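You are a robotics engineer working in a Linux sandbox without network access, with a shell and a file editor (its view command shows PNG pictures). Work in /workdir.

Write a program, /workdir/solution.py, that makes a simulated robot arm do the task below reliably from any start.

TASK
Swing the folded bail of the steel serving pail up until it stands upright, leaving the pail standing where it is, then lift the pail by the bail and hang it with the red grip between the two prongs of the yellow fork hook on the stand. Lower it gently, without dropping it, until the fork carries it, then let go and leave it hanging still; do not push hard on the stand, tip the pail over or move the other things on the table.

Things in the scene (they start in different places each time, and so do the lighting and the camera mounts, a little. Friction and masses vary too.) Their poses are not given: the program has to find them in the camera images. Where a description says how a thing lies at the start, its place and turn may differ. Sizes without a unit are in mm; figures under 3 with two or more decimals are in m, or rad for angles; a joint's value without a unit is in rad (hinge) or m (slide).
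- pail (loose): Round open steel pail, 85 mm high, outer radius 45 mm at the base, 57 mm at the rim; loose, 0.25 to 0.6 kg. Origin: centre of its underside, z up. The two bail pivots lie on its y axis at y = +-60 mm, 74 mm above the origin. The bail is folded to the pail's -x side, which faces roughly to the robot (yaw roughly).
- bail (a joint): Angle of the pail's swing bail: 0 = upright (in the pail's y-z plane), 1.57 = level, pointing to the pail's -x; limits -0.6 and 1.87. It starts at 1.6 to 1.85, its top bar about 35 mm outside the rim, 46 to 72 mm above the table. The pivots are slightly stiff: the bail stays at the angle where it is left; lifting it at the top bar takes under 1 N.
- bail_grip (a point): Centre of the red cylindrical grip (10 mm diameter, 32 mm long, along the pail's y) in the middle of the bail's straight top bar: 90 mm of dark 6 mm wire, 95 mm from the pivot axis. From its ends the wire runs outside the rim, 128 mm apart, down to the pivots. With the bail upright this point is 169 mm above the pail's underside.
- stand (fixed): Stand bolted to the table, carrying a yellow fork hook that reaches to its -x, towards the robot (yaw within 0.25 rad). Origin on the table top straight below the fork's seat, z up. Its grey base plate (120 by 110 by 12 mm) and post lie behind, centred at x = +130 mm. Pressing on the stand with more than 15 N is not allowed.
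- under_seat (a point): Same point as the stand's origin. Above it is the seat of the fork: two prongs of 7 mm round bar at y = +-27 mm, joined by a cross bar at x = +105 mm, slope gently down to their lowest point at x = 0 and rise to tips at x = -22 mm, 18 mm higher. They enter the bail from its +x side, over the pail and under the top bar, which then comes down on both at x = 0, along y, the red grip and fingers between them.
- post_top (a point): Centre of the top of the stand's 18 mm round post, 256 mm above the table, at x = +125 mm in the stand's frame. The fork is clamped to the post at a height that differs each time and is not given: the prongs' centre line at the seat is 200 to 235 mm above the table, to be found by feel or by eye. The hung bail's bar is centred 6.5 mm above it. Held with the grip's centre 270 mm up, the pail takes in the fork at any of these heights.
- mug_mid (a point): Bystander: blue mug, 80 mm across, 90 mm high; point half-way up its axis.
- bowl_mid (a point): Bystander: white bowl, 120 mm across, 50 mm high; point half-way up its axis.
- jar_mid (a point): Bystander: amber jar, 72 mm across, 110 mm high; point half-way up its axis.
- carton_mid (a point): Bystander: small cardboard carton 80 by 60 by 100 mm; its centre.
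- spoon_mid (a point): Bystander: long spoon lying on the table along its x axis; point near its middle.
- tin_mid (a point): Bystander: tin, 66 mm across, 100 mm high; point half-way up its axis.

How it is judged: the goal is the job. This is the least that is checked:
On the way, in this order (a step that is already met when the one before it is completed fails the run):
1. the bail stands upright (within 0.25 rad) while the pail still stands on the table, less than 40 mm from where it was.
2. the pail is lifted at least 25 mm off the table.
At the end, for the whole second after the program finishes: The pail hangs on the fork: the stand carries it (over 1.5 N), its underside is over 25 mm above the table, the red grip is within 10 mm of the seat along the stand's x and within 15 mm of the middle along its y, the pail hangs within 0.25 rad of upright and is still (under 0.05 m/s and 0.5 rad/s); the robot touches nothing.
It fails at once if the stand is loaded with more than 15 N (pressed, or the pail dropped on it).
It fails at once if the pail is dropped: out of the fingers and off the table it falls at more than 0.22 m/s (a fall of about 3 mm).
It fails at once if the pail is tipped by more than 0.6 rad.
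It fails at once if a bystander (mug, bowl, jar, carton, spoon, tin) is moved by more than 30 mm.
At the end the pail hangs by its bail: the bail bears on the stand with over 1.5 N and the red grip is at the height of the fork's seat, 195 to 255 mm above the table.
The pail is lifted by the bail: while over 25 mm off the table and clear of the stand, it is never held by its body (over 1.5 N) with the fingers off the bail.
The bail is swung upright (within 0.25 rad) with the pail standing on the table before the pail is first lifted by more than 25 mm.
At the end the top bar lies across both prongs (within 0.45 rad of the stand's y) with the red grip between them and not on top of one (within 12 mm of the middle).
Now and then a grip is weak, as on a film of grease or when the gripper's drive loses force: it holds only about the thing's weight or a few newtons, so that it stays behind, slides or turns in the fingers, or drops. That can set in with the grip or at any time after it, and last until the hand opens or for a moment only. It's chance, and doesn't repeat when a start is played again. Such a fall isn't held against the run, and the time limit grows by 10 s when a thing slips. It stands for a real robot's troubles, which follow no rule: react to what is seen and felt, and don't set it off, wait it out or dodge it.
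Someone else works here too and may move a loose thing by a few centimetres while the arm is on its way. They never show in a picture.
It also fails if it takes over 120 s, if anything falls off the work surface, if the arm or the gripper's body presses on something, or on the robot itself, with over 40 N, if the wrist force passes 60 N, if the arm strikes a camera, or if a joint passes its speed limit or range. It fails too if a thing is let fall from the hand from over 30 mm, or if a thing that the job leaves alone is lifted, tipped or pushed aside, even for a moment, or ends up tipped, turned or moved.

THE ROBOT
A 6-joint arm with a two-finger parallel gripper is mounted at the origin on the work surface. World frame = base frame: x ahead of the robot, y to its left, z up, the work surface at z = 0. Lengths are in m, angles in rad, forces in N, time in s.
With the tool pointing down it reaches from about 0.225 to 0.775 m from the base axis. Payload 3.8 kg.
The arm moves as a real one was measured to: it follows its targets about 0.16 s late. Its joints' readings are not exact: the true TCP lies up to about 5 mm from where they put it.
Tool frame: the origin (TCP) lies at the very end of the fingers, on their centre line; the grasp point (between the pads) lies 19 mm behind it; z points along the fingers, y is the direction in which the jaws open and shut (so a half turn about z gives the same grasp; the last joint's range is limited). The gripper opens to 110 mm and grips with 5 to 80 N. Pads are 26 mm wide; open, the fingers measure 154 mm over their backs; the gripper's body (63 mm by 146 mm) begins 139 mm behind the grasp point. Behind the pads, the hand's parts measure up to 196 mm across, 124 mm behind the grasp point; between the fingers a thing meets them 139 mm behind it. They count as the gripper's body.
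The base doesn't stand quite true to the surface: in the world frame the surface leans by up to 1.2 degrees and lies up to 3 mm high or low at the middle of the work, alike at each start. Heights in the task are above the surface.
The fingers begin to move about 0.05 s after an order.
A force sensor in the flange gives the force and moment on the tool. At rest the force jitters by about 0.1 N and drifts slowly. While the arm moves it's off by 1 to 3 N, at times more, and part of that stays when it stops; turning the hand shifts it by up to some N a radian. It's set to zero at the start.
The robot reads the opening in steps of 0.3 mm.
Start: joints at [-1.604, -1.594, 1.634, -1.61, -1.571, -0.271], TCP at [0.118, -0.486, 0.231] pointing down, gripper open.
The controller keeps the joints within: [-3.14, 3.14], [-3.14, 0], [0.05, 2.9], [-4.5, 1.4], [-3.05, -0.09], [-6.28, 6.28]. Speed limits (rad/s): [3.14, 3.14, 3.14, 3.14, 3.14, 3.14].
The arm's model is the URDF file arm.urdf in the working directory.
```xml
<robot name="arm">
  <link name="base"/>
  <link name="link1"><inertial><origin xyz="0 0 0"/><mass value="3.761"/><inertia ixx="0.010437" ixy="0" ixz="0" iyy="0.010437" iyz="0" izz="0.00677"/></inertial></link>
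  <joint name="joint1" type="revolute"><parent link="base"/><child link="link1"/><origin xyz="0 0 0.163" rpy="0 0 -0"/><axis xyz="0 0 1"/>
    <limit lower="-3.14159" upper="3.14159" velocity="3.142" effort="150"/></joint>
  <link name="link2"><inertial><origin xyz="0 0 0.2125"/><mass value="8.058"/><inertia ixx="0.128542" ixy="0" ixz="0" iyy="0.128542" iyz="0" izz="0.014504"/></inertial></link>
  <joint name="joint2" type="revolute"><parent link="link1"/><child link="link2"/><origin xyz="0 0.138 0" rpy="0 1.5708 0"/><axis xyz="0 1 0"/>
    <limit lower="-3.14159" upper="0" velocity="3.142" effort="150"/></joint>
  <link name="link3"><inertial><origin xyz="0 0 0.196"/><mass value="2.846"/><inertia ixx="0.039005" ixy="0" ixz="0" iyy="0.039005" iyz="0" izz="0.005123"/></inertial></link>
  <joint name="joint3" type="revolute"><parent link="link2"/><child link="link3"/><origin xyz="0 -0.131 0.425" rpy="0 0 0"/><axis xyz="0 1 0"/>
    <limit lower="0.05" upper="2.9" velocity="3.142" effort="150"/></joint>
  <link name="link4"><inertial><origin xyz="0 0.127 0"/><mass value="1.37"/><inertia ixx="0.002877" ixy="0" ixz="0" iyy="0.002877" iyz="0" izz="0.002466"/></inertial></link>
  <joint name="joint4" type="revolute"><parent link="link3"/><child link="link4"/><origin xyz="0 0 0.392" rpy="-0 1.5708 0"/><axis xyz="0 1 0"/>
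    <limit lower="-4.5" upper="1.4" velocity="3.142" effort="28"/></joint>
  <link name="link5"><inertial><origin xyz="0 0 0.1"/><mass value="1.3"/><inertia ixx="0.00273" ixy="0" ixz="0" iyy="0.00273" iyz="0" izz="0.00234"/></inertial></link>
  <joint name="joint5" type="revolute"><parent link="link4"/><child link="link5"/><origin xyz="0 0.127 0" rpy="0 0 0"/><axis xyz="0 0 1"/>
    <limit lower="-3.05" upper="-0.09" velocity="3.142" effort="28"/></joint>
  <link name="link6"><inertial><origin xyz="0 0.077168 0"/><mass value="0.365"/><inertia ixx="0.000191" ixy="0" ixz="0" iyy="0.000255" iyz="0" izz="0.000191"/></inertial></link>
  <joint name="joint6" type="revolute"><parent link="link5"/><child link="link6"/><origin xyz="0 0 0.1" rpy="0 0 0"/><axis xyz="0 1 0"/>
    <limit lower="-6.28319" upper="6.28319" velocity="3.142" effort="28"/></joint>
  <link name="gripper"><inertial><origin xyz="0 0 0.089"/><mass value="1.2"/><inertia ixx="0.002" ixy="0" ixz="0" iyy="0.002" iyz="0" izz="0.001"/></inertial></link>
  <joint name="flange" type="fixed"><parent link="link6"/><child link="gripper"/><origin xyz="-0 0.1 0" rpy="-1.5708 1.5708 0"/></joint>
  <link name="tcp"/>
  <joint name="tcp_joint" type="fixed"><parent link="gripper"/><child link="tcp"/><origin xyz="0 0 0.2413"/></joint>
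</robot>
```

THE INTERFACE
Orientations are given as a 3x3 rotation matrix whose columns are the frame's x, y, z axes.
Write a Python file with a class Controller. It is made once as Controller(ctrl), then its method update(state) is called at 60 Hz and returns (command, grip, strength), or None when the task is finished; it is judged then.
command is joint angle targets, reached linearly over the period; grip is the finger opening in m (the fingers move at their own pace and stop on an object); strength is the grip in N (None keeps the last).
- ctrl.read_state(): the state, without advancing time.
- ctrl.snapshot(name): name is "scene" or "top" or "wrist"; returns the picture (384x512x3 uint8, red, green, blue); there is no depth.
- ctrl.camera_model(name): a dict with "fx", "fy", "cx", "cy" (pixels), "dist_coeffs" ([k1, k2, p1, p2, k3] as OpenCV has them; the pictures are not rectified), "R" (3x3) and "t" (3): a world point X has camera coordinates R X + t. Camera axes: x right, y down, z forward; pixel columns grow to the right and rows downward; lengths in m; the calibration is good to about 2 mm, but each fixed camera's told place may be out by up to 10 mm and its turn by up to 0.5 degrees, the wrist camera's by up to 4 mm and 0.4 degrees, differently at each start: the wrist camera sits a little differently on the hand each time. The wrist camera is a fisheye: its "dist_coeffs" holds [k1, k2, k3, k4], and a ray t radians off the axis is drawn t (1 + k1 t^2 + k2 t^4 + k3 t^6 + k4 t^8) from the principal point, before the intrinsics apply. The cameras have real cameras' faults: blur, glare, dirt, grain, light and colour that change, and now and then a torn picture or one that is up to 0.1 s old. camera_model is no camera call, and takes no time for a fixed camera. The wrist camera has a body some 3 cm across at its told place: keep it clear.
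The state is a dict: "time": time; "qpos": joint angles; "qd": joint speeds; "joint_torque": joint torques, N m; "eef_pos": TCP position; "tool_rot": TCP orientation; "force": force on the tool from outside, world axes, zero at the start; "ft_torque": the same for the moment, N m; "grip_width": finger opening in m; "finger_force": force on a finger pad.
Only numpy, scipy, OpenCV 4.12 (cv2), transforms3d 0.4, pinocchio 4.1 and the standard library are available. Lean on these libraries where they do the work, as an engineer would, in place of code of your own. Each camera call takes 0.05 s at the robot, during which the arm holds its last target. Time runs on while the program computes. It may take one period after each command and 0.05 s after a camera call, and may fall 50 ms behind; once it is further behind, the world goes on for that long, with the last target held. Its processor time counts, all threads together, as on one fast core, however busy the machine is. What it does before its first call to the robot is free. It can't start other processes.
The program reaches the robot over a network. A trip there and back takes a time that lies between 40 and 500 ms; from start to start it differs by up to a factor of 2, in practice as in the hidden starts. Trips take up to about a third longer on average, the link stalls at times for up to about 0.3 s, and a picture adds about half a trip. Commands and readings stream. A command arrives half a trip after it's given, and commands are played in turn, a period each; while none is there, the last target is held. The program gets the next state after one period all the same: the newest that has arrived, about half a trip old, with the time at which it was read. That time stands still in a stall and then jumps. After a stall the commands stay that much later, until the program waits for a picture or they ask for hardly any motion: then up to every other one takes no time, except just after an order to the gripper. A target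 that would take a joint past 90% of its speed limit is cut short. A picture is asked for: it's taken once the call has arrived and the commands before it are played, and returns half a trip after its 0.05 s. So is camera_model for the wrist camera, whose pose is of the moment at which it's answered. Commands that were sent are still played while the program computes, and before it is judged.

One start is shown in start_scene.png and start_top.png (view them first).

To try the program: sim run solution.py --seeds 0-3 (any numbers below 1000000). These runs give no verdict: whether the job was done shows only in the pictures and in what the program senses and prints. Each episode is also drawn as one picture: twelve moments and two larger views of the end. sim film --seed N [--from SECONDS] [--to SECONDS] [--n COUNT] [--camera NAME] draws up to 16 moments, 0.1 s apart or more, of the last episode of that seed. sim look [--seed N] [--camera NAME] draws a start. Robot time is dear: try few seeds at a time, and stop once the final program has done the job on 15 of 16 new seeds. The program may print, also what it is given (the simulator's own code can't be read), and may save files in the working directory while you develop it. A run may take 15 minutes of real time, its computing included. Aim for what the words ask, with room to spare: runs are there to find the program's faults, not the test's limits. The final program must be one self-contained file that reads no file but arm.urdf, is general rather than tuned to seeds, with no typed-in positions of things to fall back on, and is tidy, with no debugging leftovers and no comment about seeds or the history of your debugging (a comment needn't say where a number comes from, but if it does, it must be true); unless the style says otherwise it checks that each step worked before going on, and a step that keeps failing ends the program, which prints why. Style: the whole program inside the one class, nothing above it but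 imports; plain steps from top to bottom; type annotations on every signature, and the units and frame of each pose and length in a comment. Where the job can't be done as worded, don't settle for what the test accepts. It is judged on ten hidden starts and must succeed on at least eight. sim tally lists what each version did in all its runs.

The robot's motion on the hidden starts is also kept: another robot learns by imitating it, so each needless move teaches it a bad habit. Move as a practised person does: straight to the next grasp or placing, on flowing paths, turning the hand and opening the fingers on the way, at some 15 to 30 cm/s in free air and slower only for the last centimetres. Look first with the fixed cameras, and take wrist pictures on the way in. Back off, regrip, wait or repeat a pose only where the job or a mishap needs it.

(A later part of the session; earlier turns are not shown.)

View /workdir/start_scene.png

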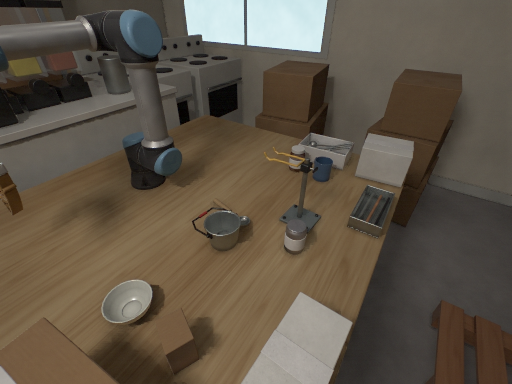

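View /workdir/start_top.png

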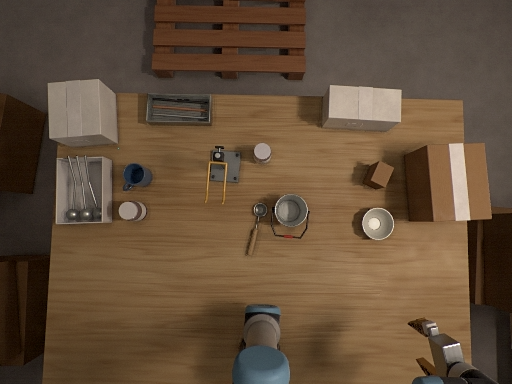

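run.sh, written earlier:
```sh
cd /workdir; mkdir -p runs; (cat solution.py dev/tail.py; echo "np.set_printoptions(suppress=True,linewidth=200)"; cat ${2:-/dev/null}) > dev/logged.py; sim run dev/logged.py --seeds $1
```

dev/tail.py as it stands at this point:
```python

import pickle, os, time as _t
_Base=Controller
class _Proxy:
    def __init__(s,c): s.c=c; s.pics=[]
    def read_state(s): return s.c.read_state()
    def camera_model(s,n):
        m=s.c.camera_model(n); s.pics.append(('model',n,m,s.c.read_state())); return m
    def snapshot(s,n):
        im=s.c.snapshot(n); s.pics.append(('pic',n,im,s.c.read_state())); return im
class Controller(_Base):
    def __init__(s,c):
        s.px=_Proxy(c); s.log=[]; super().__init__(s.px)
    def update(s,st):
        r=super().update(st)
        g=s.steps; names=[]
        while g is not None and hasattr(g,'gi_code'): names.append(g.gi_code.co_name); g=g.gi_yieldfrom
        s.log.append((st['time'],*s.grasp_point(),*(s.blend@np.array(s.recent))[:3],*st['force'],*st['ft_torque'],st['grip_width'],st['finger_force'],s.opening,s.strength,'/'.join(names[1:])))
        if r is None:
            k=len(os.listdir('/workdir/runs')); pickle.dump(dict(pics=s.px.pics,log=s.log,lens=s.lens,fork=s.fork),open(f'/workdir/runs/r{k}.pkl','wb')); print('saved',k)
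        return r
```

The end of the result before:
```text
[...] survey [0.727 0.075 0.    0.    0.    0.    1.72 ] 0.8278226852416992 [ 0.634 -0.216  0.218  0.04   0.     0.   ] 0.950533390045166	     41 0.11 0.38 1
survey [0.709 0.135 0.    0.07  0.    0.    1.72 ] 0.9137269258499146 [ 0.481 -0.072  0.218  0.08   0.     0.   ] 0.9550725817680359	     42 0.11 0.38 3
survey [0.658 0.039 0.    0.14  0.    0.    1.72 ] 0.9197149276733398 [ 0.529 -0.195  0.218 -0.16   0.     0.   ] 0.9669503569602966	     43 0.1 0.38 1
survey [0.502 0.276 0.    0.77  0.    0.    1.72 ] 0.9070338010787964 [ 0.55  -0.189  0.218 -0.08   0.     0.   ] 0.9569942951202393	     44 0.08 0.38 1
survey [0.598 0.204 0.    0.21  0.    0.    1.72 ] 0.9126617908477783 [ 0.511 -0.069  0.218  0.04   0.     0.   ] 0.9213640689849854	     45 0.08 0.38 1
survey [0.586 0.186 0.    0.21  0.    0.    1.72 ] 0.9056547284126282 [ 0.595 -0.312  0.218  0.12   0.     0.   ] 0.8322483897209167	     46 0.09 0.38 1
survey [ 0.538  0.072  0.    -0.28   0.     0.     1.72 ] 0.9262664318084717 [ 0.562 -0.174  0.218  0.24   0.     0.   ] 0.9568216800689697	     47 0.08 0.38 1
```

```bash
cd /workdir; bash dev/run.sh 4-5
cat > dev/plot.py <<'E'
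import sys,pickle,numpy as np,cv2
# strip charts of a logged run
def chart(k,t0=0,t1=999):
    L=pickle.load(open(f'runs/r{k}.pkl','rb'))['log'];N=[l[-1] for l in L];A=np.array([l[:-1] for l in L]);m=(A[:,0]>=t0)&(A[:,0]<=t1);A=A[m];N=[n for n,q in zip(N,m) if q]
    rows=[('z meas/cmd mm',A[:,[3,6]]*1e3),('F xyz (b,g,r) rel',A[:,7:10]-A[0,7:10]),('width mm, fingerN',np.c_[np.minimum(A[:,13]*1e3,30),A[:,14]])]
    W=1800;out=[];x=((A[:,0]-A[0,0])/(A[-1,0]-A[0,0])*(W-1)).astype(int)
    for name,Y in rows:
        H=190;I=np.full((H,W,3),255,np.uint8);lo,hi=Y.min(),Y.max()+1e-6
        for t in np.arange(np.ceil(A[0,0]),A[-1,0]):
            u=int(np.interp(t,A[:,0],x));cv2.line(I,(u,0),(u,H),(220,220,220));cv2.putText(I,f'{t:.0f}',(u,H-3),0,.4,(0,0,0))
        for c,col in zip(Y.T,[(255,0,0),(0,150,0),(0,0,255)]): cv2.polylines(I,[np.c_[x,(H-5-(c-lo)/(hi-lo)*(H-10))].astype(np.int32)],False,col)
        cv2.putText(I,f'r{k} {name} [{lo:.1f},{hi:.1f}]',(5,12),0,.45,(0,0,0));out.append(I)
    j=0
    for i in range(1,len(N)):
        if N[i]!=N[i-1]: j+=1;cv2.putText(out[0],'|'+N[i],(x[i],30+j%6*14),0,.38,(0,0,160))
    return np.vstack(out)
cv2.imwrite('dev/w.png',np.vstack([chart(*eval(a+',')) for a in sys.argv[1:]]))
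E
python3 dev/plot.py 0 1
```

View /workdir/dev/w.png

```text
seed 4: ran (13.2 s, 0.44 s of it while the program computed)
  peaks (forces smoothed over 0.04 s; joint_speed as a share of its limit): {'wrist_N': 3.42, 'joint_speed': 0.34}
  printed:
    survey [ 0.613  0.237  0.    -0.35   0.     0.     1.72 ] 0.919407069683075 [ 0.553 -0.075  0.218 -0.16   0.     0.   ] 0.9732943773269653
    mount [ 0.0026 -0.0009 -0.001   0.0007  0.0005  0.006 ] 1.0
    pail 6.04 [ 0.62  0.24  0.   -0.35  0.    0.    1.82] 0.77 [ 0.6186  0.2404 -0.0017 -0.3726  0.0065  0.0082  1.7197] 0.97
    held pail 10.44 [ 0.642  0.267 -0.012 -0.373  0.     0.     0.   ] 0.22 [ 0.6438  0.266  -0.0181 -0.3558  0.0006 -0.0061  0.0454] 0.19
    held pail 11.03 [ 0.64   0.267 -0.012 -0.373  0.     0.     0.   ] 0.22 [ 0.6437  0.266  -0.0193 -0.3242 -0.001  -0.005   0.0467] 0.18
    held pail 11.67 [ 0.64   0.267 -0.012 -0.373  0.     0.     0.   ] 0.22 [ 0.6438  0.2658 -0.0189 -0.3686  0.0011 -0.0052  0.0533] 0.18
    Stopped: the wrist camera does not show the held pail
    saved 0
seed 5: ran (32.12 s, 1.41 s of it while the program computed)
  peaks (forces smoothed over 0.04 s; joint_speed as a share of its limit): {'wrist_N': 6.8, 'joint_speed': 0.36}
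  printed:
    survey [ 0.577 -0.186  0.    -0.28   0.     0.     1.72 ] 0.9027522206306458 [ 0.577  0.156  0.218 -0.24   0.     0.   ] 0.9924874305725098
    mount [ 0.0044  0.0012  0.0002  0.0012  0.0018 -0.0037] 1.0
    pail 4.67 [ 0.582 -0.183  0.    -0.22   0.     0.     1.82 ] 0.77 [ 0.5816 -0.1835  0.001  -0.2354  0.0017 -0.0049  1.8637] 0.97
    held pail 9.28 [ 0.577 -0.184 -0.009 -0.235  0.     0.    -0.06 ] 0.37 [ 0.5789 -0.1862 -0.0029 -0.2385 -0.0353  0.0089  0.0003] 0.91
    swung [-0.0028 -0.0027 -0.0039 -0.0032 -0.0369  0.0138 -1.8634] [-0.035  0.009  0.   ]
    pail 11.5 [ 0.581 -0.184  0.    -0.235  0.     0.    -0.   ] 0.86 [ 0.5826 -0.1849 -0.0031 -0.2329 -0.0158 -0.0227 -0.0145] 0.95
    final [ 0.084  -0.3271 -0.0586] [-0.233 -0.016 -0.023 -0.015]
    pail 12.9 [ 0.586 -0.186 -0.003 -0.233  0.     0.     0.085] 0.79 [ 0.5806 -0.1833 -0.0007 -0.2383 -0.0022  0.0003 -0.0005] 0.99
    held pail 15.58 [ 0.581 -0.187 -0.001 -0.238  0.     0.     0.   ] 0.37 [ 0.5771 -0.1849 -0.0001 -0.2441 -0.0313  0.0303  0.014 ] 0.94
    swung [-0.0035 -0.0017  0.0007 -0.0058 -0.0291  0.0301  0.0145] [-0.031  0.03   0.014]
    pail 17.68 [ 0.581 -0.183  0.    -0.238  0.     0.    -0.   ] 0.86 [ 0.5808 -0.1831 -0.0017 -0.2391 -0.0077 -0.008  -0.0103] 0.94
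    final [ 0.0839 -0.3272 -0.0572] [-0.239 -0.008 -0.008 -0.01 ]
    pail 19.14 [ 0.586 -0.186 -0.002 -0.239  0.     0.     0.09 ] 0.72 [ 0.5803 -0.1826 -0.0031 -0.2421 -0.0024  0.0009 -0.0025] 0.91
    held pail 21.88 [ 0.581 -0.186 -0.003 -0.242  0.     0.     0.   ] 0.38 [ 0.5764 -0.1862 -0.0001 -0.2358 -0.0531  0.0275  0.0123] 0.92
    swung [-0.0039 -0.0036  0.003   0.0063 -0.0507  0.0265  0.0148] [-0.053  0.027  0.012]
    pail 23.97 [ 0.581 -0.182  0.    -0.242  0.     0.    -0.   ] 0.87 [ 0.5784 -0.1838 -0.0004 -0.2408 -0.0249  0.0069 -0.0031] 0.94
    final [ 0.0836 -0.3255 -0.0559] [-0.241 -0.025  0.007 -0.003]
    pail 25.42 [ 0.573 -0.181 -0.    -0.241  0.     0.    -0.103] 0.72 [ 0.5796 -0.1815 -0.0021 -0.246   0.0015  0.0022 -0.0074] 0.99
    held pail 28.23 [ 0.578 -0.18  -0.012 -0.246  0.     0.    -0.06 ] 0.36 [ 0.5766 -0.186  -0.0003 -0.2356 -0.051   0.0189  0.0082] 0.89
    swung [-0.003  -0.0045  0.0018  0.0103 -0.0526  0.0166  0.0156] [-0.051  0.019  0.008]
    pail 30.43 [ 0.58  -0.182  0.    -0.246  0.     0.    -0.   ] 0.86 [ 0.5784 -0.1825 -0.0013 -0.2476 -0.0204  0.0033 -0.0045] 0.93
    final [ 0.0828 -0.325  -0.0568] [-0.248 -0.02   0.003 -0.005]
    Stopped: the pail is not on the fork after 4 attempts
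    saved 1
seed 4 drawn, picture: /workdir/pics/film_5_4.png
seed 5 drawn, picture: /workdir/pics/film_5_5.png
2 run
```

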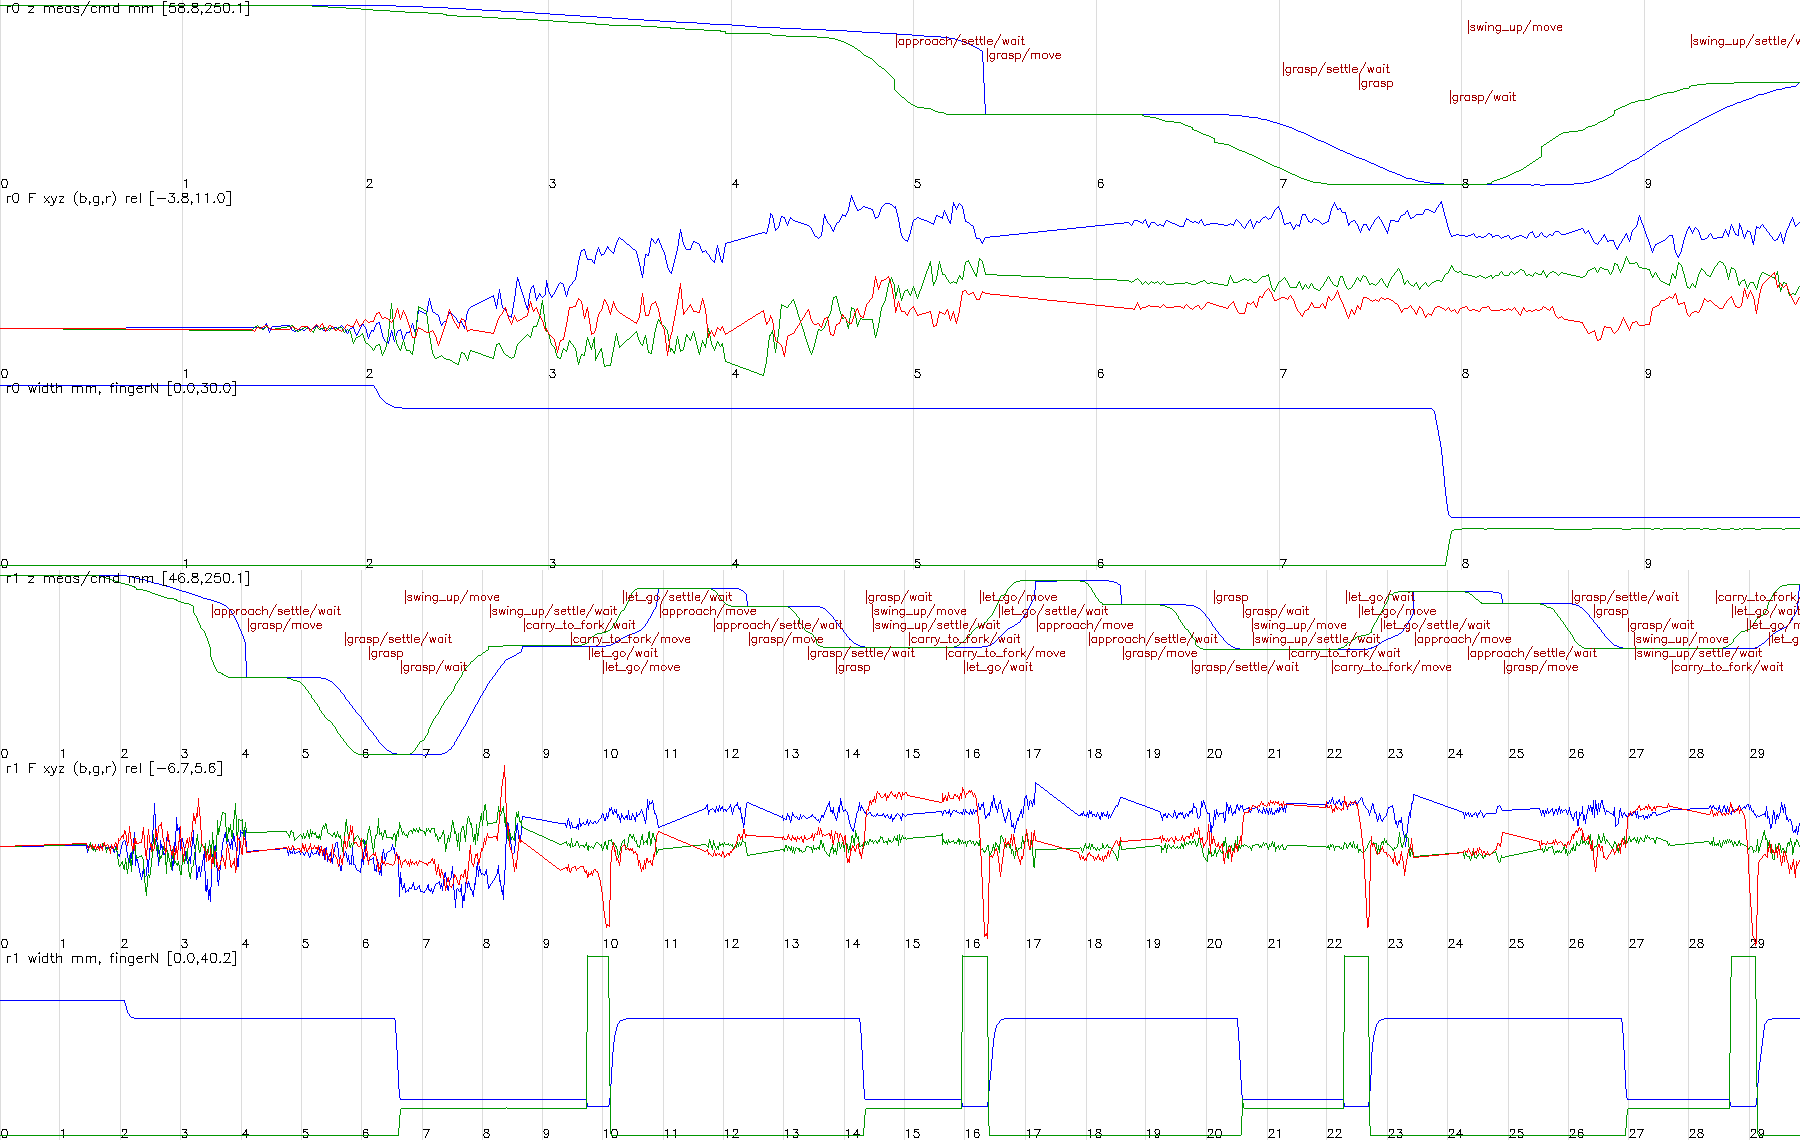

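```bash
cd /workdir; cat > dev/pics.py <<'E'
import sys,pickle,numpy as np,cv2
I=[]
for a in sys.argv[1:]:
    k,*js=map(int,a.split(','));P=[p for p in pickle.load(open(f'runs/r{k}.pkl','rb'))['pics'] if p[0]=='pic' and p[1]=='wrist']
    for j in js or range(1,len(P)):
        im=cv2.resize(P[j][2][110:290,135:375,::-1],None,fx=2.6,fy=2.6,interpolation=cv2.INTER_CUBIC);cv2.putText(im,f'r{k} #{j} t={P[j][3]["time"]:.1f}',(5,20),0,.6,(255,0,0),2);I.append(im)
while len(I)%3: I.append(I[0]*0)
cv2.imwrite('dev/m.png',np.vstack([np.hstack(I[i:i+3]) for i in range(0,len(I),3)]))
E
python3 dev/pics.py 0,1,2 1,1,2,3,5; python3 -c "
import pickle,numpy as np
np.set_printoptions(suppress=True,linewidth=200,precision=4)
L=pickle.load(open('runs/r1.pkl','rb'))['log'];A=np.array([l[:-1] for l in L])
for t0,t1 in((6.5,6.7),(15.8,16.5)): print(A[(A[:,0]>t0)&(A[:,0]<t1)][:,[0,3,6,7,8,9,13,14,15,16]])
"
```

View /workdir/dev/m.png

```text
[[ 6.5083  0.0491  0.0471  0.1846  0.5141 -1.2532  0.026   0.      0.      6.    ]
 [ 6.525   0.0487  0.0471 -0.208   0.8271 -1.1639  0.026   0.      0.      6.    ]
 [ 6.5417  0.0484  0.0471 -0.0793  0.9248 -1.1309  0.026   0.      0.      6.    ]
 [ 6.55    0.0483  0.0471 -0.7553  0.7003 -0.7806  0.0255  0.      0.      6.    ]
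 [ 6.5583  0.0482  0.0471 -0.6412  0.041  -0.6626  0.0245  0.      0.      6.    ]
 [ 6.575   0.048   0.0471 -0.3771  0.6761 -0.4056  0.0213  0.      0.      6.    ]
 [ 6.5917  0.0478  0.0471 -0.7785  1.0469 -0.4997  0.0168  0.      0.      6.    ]
 [ 6.6083  0.0477  0.0471 -0.6563  0.7316 -1.1061  0.0121  0.      0.      6.    ]
 [ 6.625   0.0476  0.0471 -3.3772  1.6833 -0.6392  0.0087  3.1094  0.      6.    ]
 [ 6.6417  0.0474  0.0471 -1.7612  1.4113 -1.0647  0.0079  5.7332  0.      6.    ]
 [ 6.6583  0.0472  0.0471 -2.4887  1.2523 -1.3908  0.0079  6.013   0.      6.    ]
 [ 6.675   0.0471  0.0471 -2.8886  0.8443 -1.0804  0.0079  5.9977  0.      6.    ]
 [ 6.6917  0.0471  0.0471 -2.6925  1.0286 -1.0254  0.0079  5.9999  0.      6.    ]
 [ 6.6917  0.0471  0.0471 -2.6925  1.0286 -1.0254  0.0079  5.9999  0.      6.    ]
 [ 6.6917  0.0471  0.0471 -2.6925  1.0286 -1.0254  0.0079  5.9999  0.      6.    ]]
[[15.8167  0.1686  0.169   2.4617  0.2627  3.5937  0.0079  5.9999  0.     40.    ]
 [15.8333  0.1686  0.1693  2.4231  0.3261  3.57    0.0079  6.      0.     40.    ]
 [15.85    0.1686  0.1696  2.455   0.2218  3.4434  0.0079  6.      0.     40.    ]
 [15.8667  0.1686  0.1701  2.37    0.387   3.4698  0.0079  6.      0.     40.    ]
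 [15.8833  0.1686  0.1706  2.3354  0.5713  3.3831  0.0079  5.9999  0.     40.    ]
 [15.9     0.1686  0.1711  2.2735  0.1334  3.1772  0.0079  5.9999  0.     40.    ]
 [15.9083  0.1686  0.1718  2.2941  0.4843  3.2743  0.0079  6.      0.     40.    ]
 [15.925   0.1686  0.1725  2.3192  0.432   3.6633  0.0079  6.      0.     40.    ]
 [15.9417  0.1686  0.1733  2.3738  0.2327  3.2674  0.0079  5.9999  0.     40.    ]
 [15.9583  0.1686  0.1743  2.1894  0.4413  4.0571  0.0063 40.2337  0.026  40.    ]
 [15.975   0.1687  0.1753  2.5426  0.2432  3.881   0.0063 39.9997  0.026  40.    ]
 [15.9917  0.1687  0.1764  2.2365  0.3289  3.7067  0.0063 39.9996  0.026  40.    ]
 [16.0083  0.1687  0.1776  2.5698  0.3951  3.3802  0.0063 39.9996  0.026  40.    ]
 [16.025   0.1687  0.179   2.3516  0.0554  3.6332  0.0063 39.9996  0.026  40.    ]
 [16.0417  0.1687  0.1803  2.3511  0.401   3.6445  0.0063 39.9996  0.026  40.    ]
 [16.0667  0.1687  0.1817  2.174   0.4235  3.8326  0.0063 39.9996  0.026  40.    ]
 [16.0833  0.1687  0.1831  2.5791  0.436   3.6946  0.0063 39.9996  0.026  40.    ]
 [16.1     0.1687  0.1845  2.3424  0.2381  3.8191  0.0063 39.9996  0.026  40.    ]
 [16.1167  0.1687  0.1858  2.2131  0.346   3.6627  0.0063 39.9996  0.026  40.    ]
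 [16.1333  0.1687  0.1871  2.5439  0.3567  3.4082  0.0063 39.9996  0.026  40.    ]
 [16.15    0.1687  0.1883  2.2722  0.1052  3.6256  0.0063 39.9996  0.026  40.    ]
 [16.1667  0.1687  0.1894  2.4546  0.1892  3.495   0.0063 39.9997  0.026  40.    ]
 [16.1833  0.1687  0.1903  2.3787  0.3608  3.2112  0.0063 39.9996  0.026  40.    ]
 [16.2     0.1687  0.1911  2.5579  0.3159  2.4047  0.0063 39.9996  0.026  40.    ]
 [16.2167  0.1687  0.1918  2.9235  0.0884  1.8812  0.0063 39.9996  0.026  40.    ]
 [16.2333  0.1687  0.1923  2.546   0.4077  1.2291  0.0063 39.9996  0.026  40.    ]
 [16.25    0.1687  0.1928  2.5428 -0.2711  0.0517  0.0063 39.9996  0.026  40.    ]
 [16.2667  0.1688  0.1931  2.8748 -0.1979 -1.2486  0.0063 39.9997  0.026  40.    ]
 [16.2833  0.1688  0.1935  2.8035 -0.1277 -2.7695  0.0063 39.9997  0.026  40.    ]
 [16.3     0.1689  0.1938  2.9949 -0.3244 -4.3202  0.0063 39.9994  0.026  40.    ]
 [16.3167  0.169   0.1941  2.2861 -0.3923 -5.8789  0.0063 39.9992  0.026  40.    ]
 [16.3167  0.169   0.1946  2.2861 -0.3923 -5.8789  0.0063 39.9992  0.026  40.    ]
 [16.3167  0.169   0.1952  2.2861 -0.3923 -5.8789  0.0063 39.9992  0.026  40.    ]
 [16.325   0.169   0.1959  2.4521 -0.2916 -6.0827  0.0063 39.9993  0.026  40.    ]
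 [16.3417  0.1692  0.1969  1.9486 -0.3091 -6.0623  0.0063 39.9992  0.026  40.    ]
 [16.3583  0.1695  0.198   2.0072 -0.1098 -5.8902  0.0063 39.9992  0.026  40.    ]
 [16.375   0.1698  0.1992  2.129   0.1122 -6.2289  0.0063 39.9992  0.026  40.    ]
 [16.3917  0.1702  0.2007  2.2577  0.0845 -4.2925  0.0082  4.1772  0.026  40.    ]
 [16.4083  0.1708  0.2023  2.1564 -0.5656 -0.6763  0.0113  0.      0.026  40.    ]
 [16.425   0.1716  0.2041  3.036  -0.3587 -0.5664  0.0153  0.      0.026  40.    ]
 [16.4417  0.1724  0.2061  2.7007 -0.2006 -0.741   0.0184  0.      0.026  40.    ]
 [16.4583  0.1733  0.2081  3.5191  0.1821 -0.5264  0.0208  0.      0.026  40.    ]
 [16.475   0.1742  0.2103  3.227  -0.3106 -0.4626  0.0224  0.      0.026  40.    ]
 [16.4917  0.1752  0.2125  2.6524  0.2734 -0.2036  0.0234  0.      0.026  40.    ]]
```

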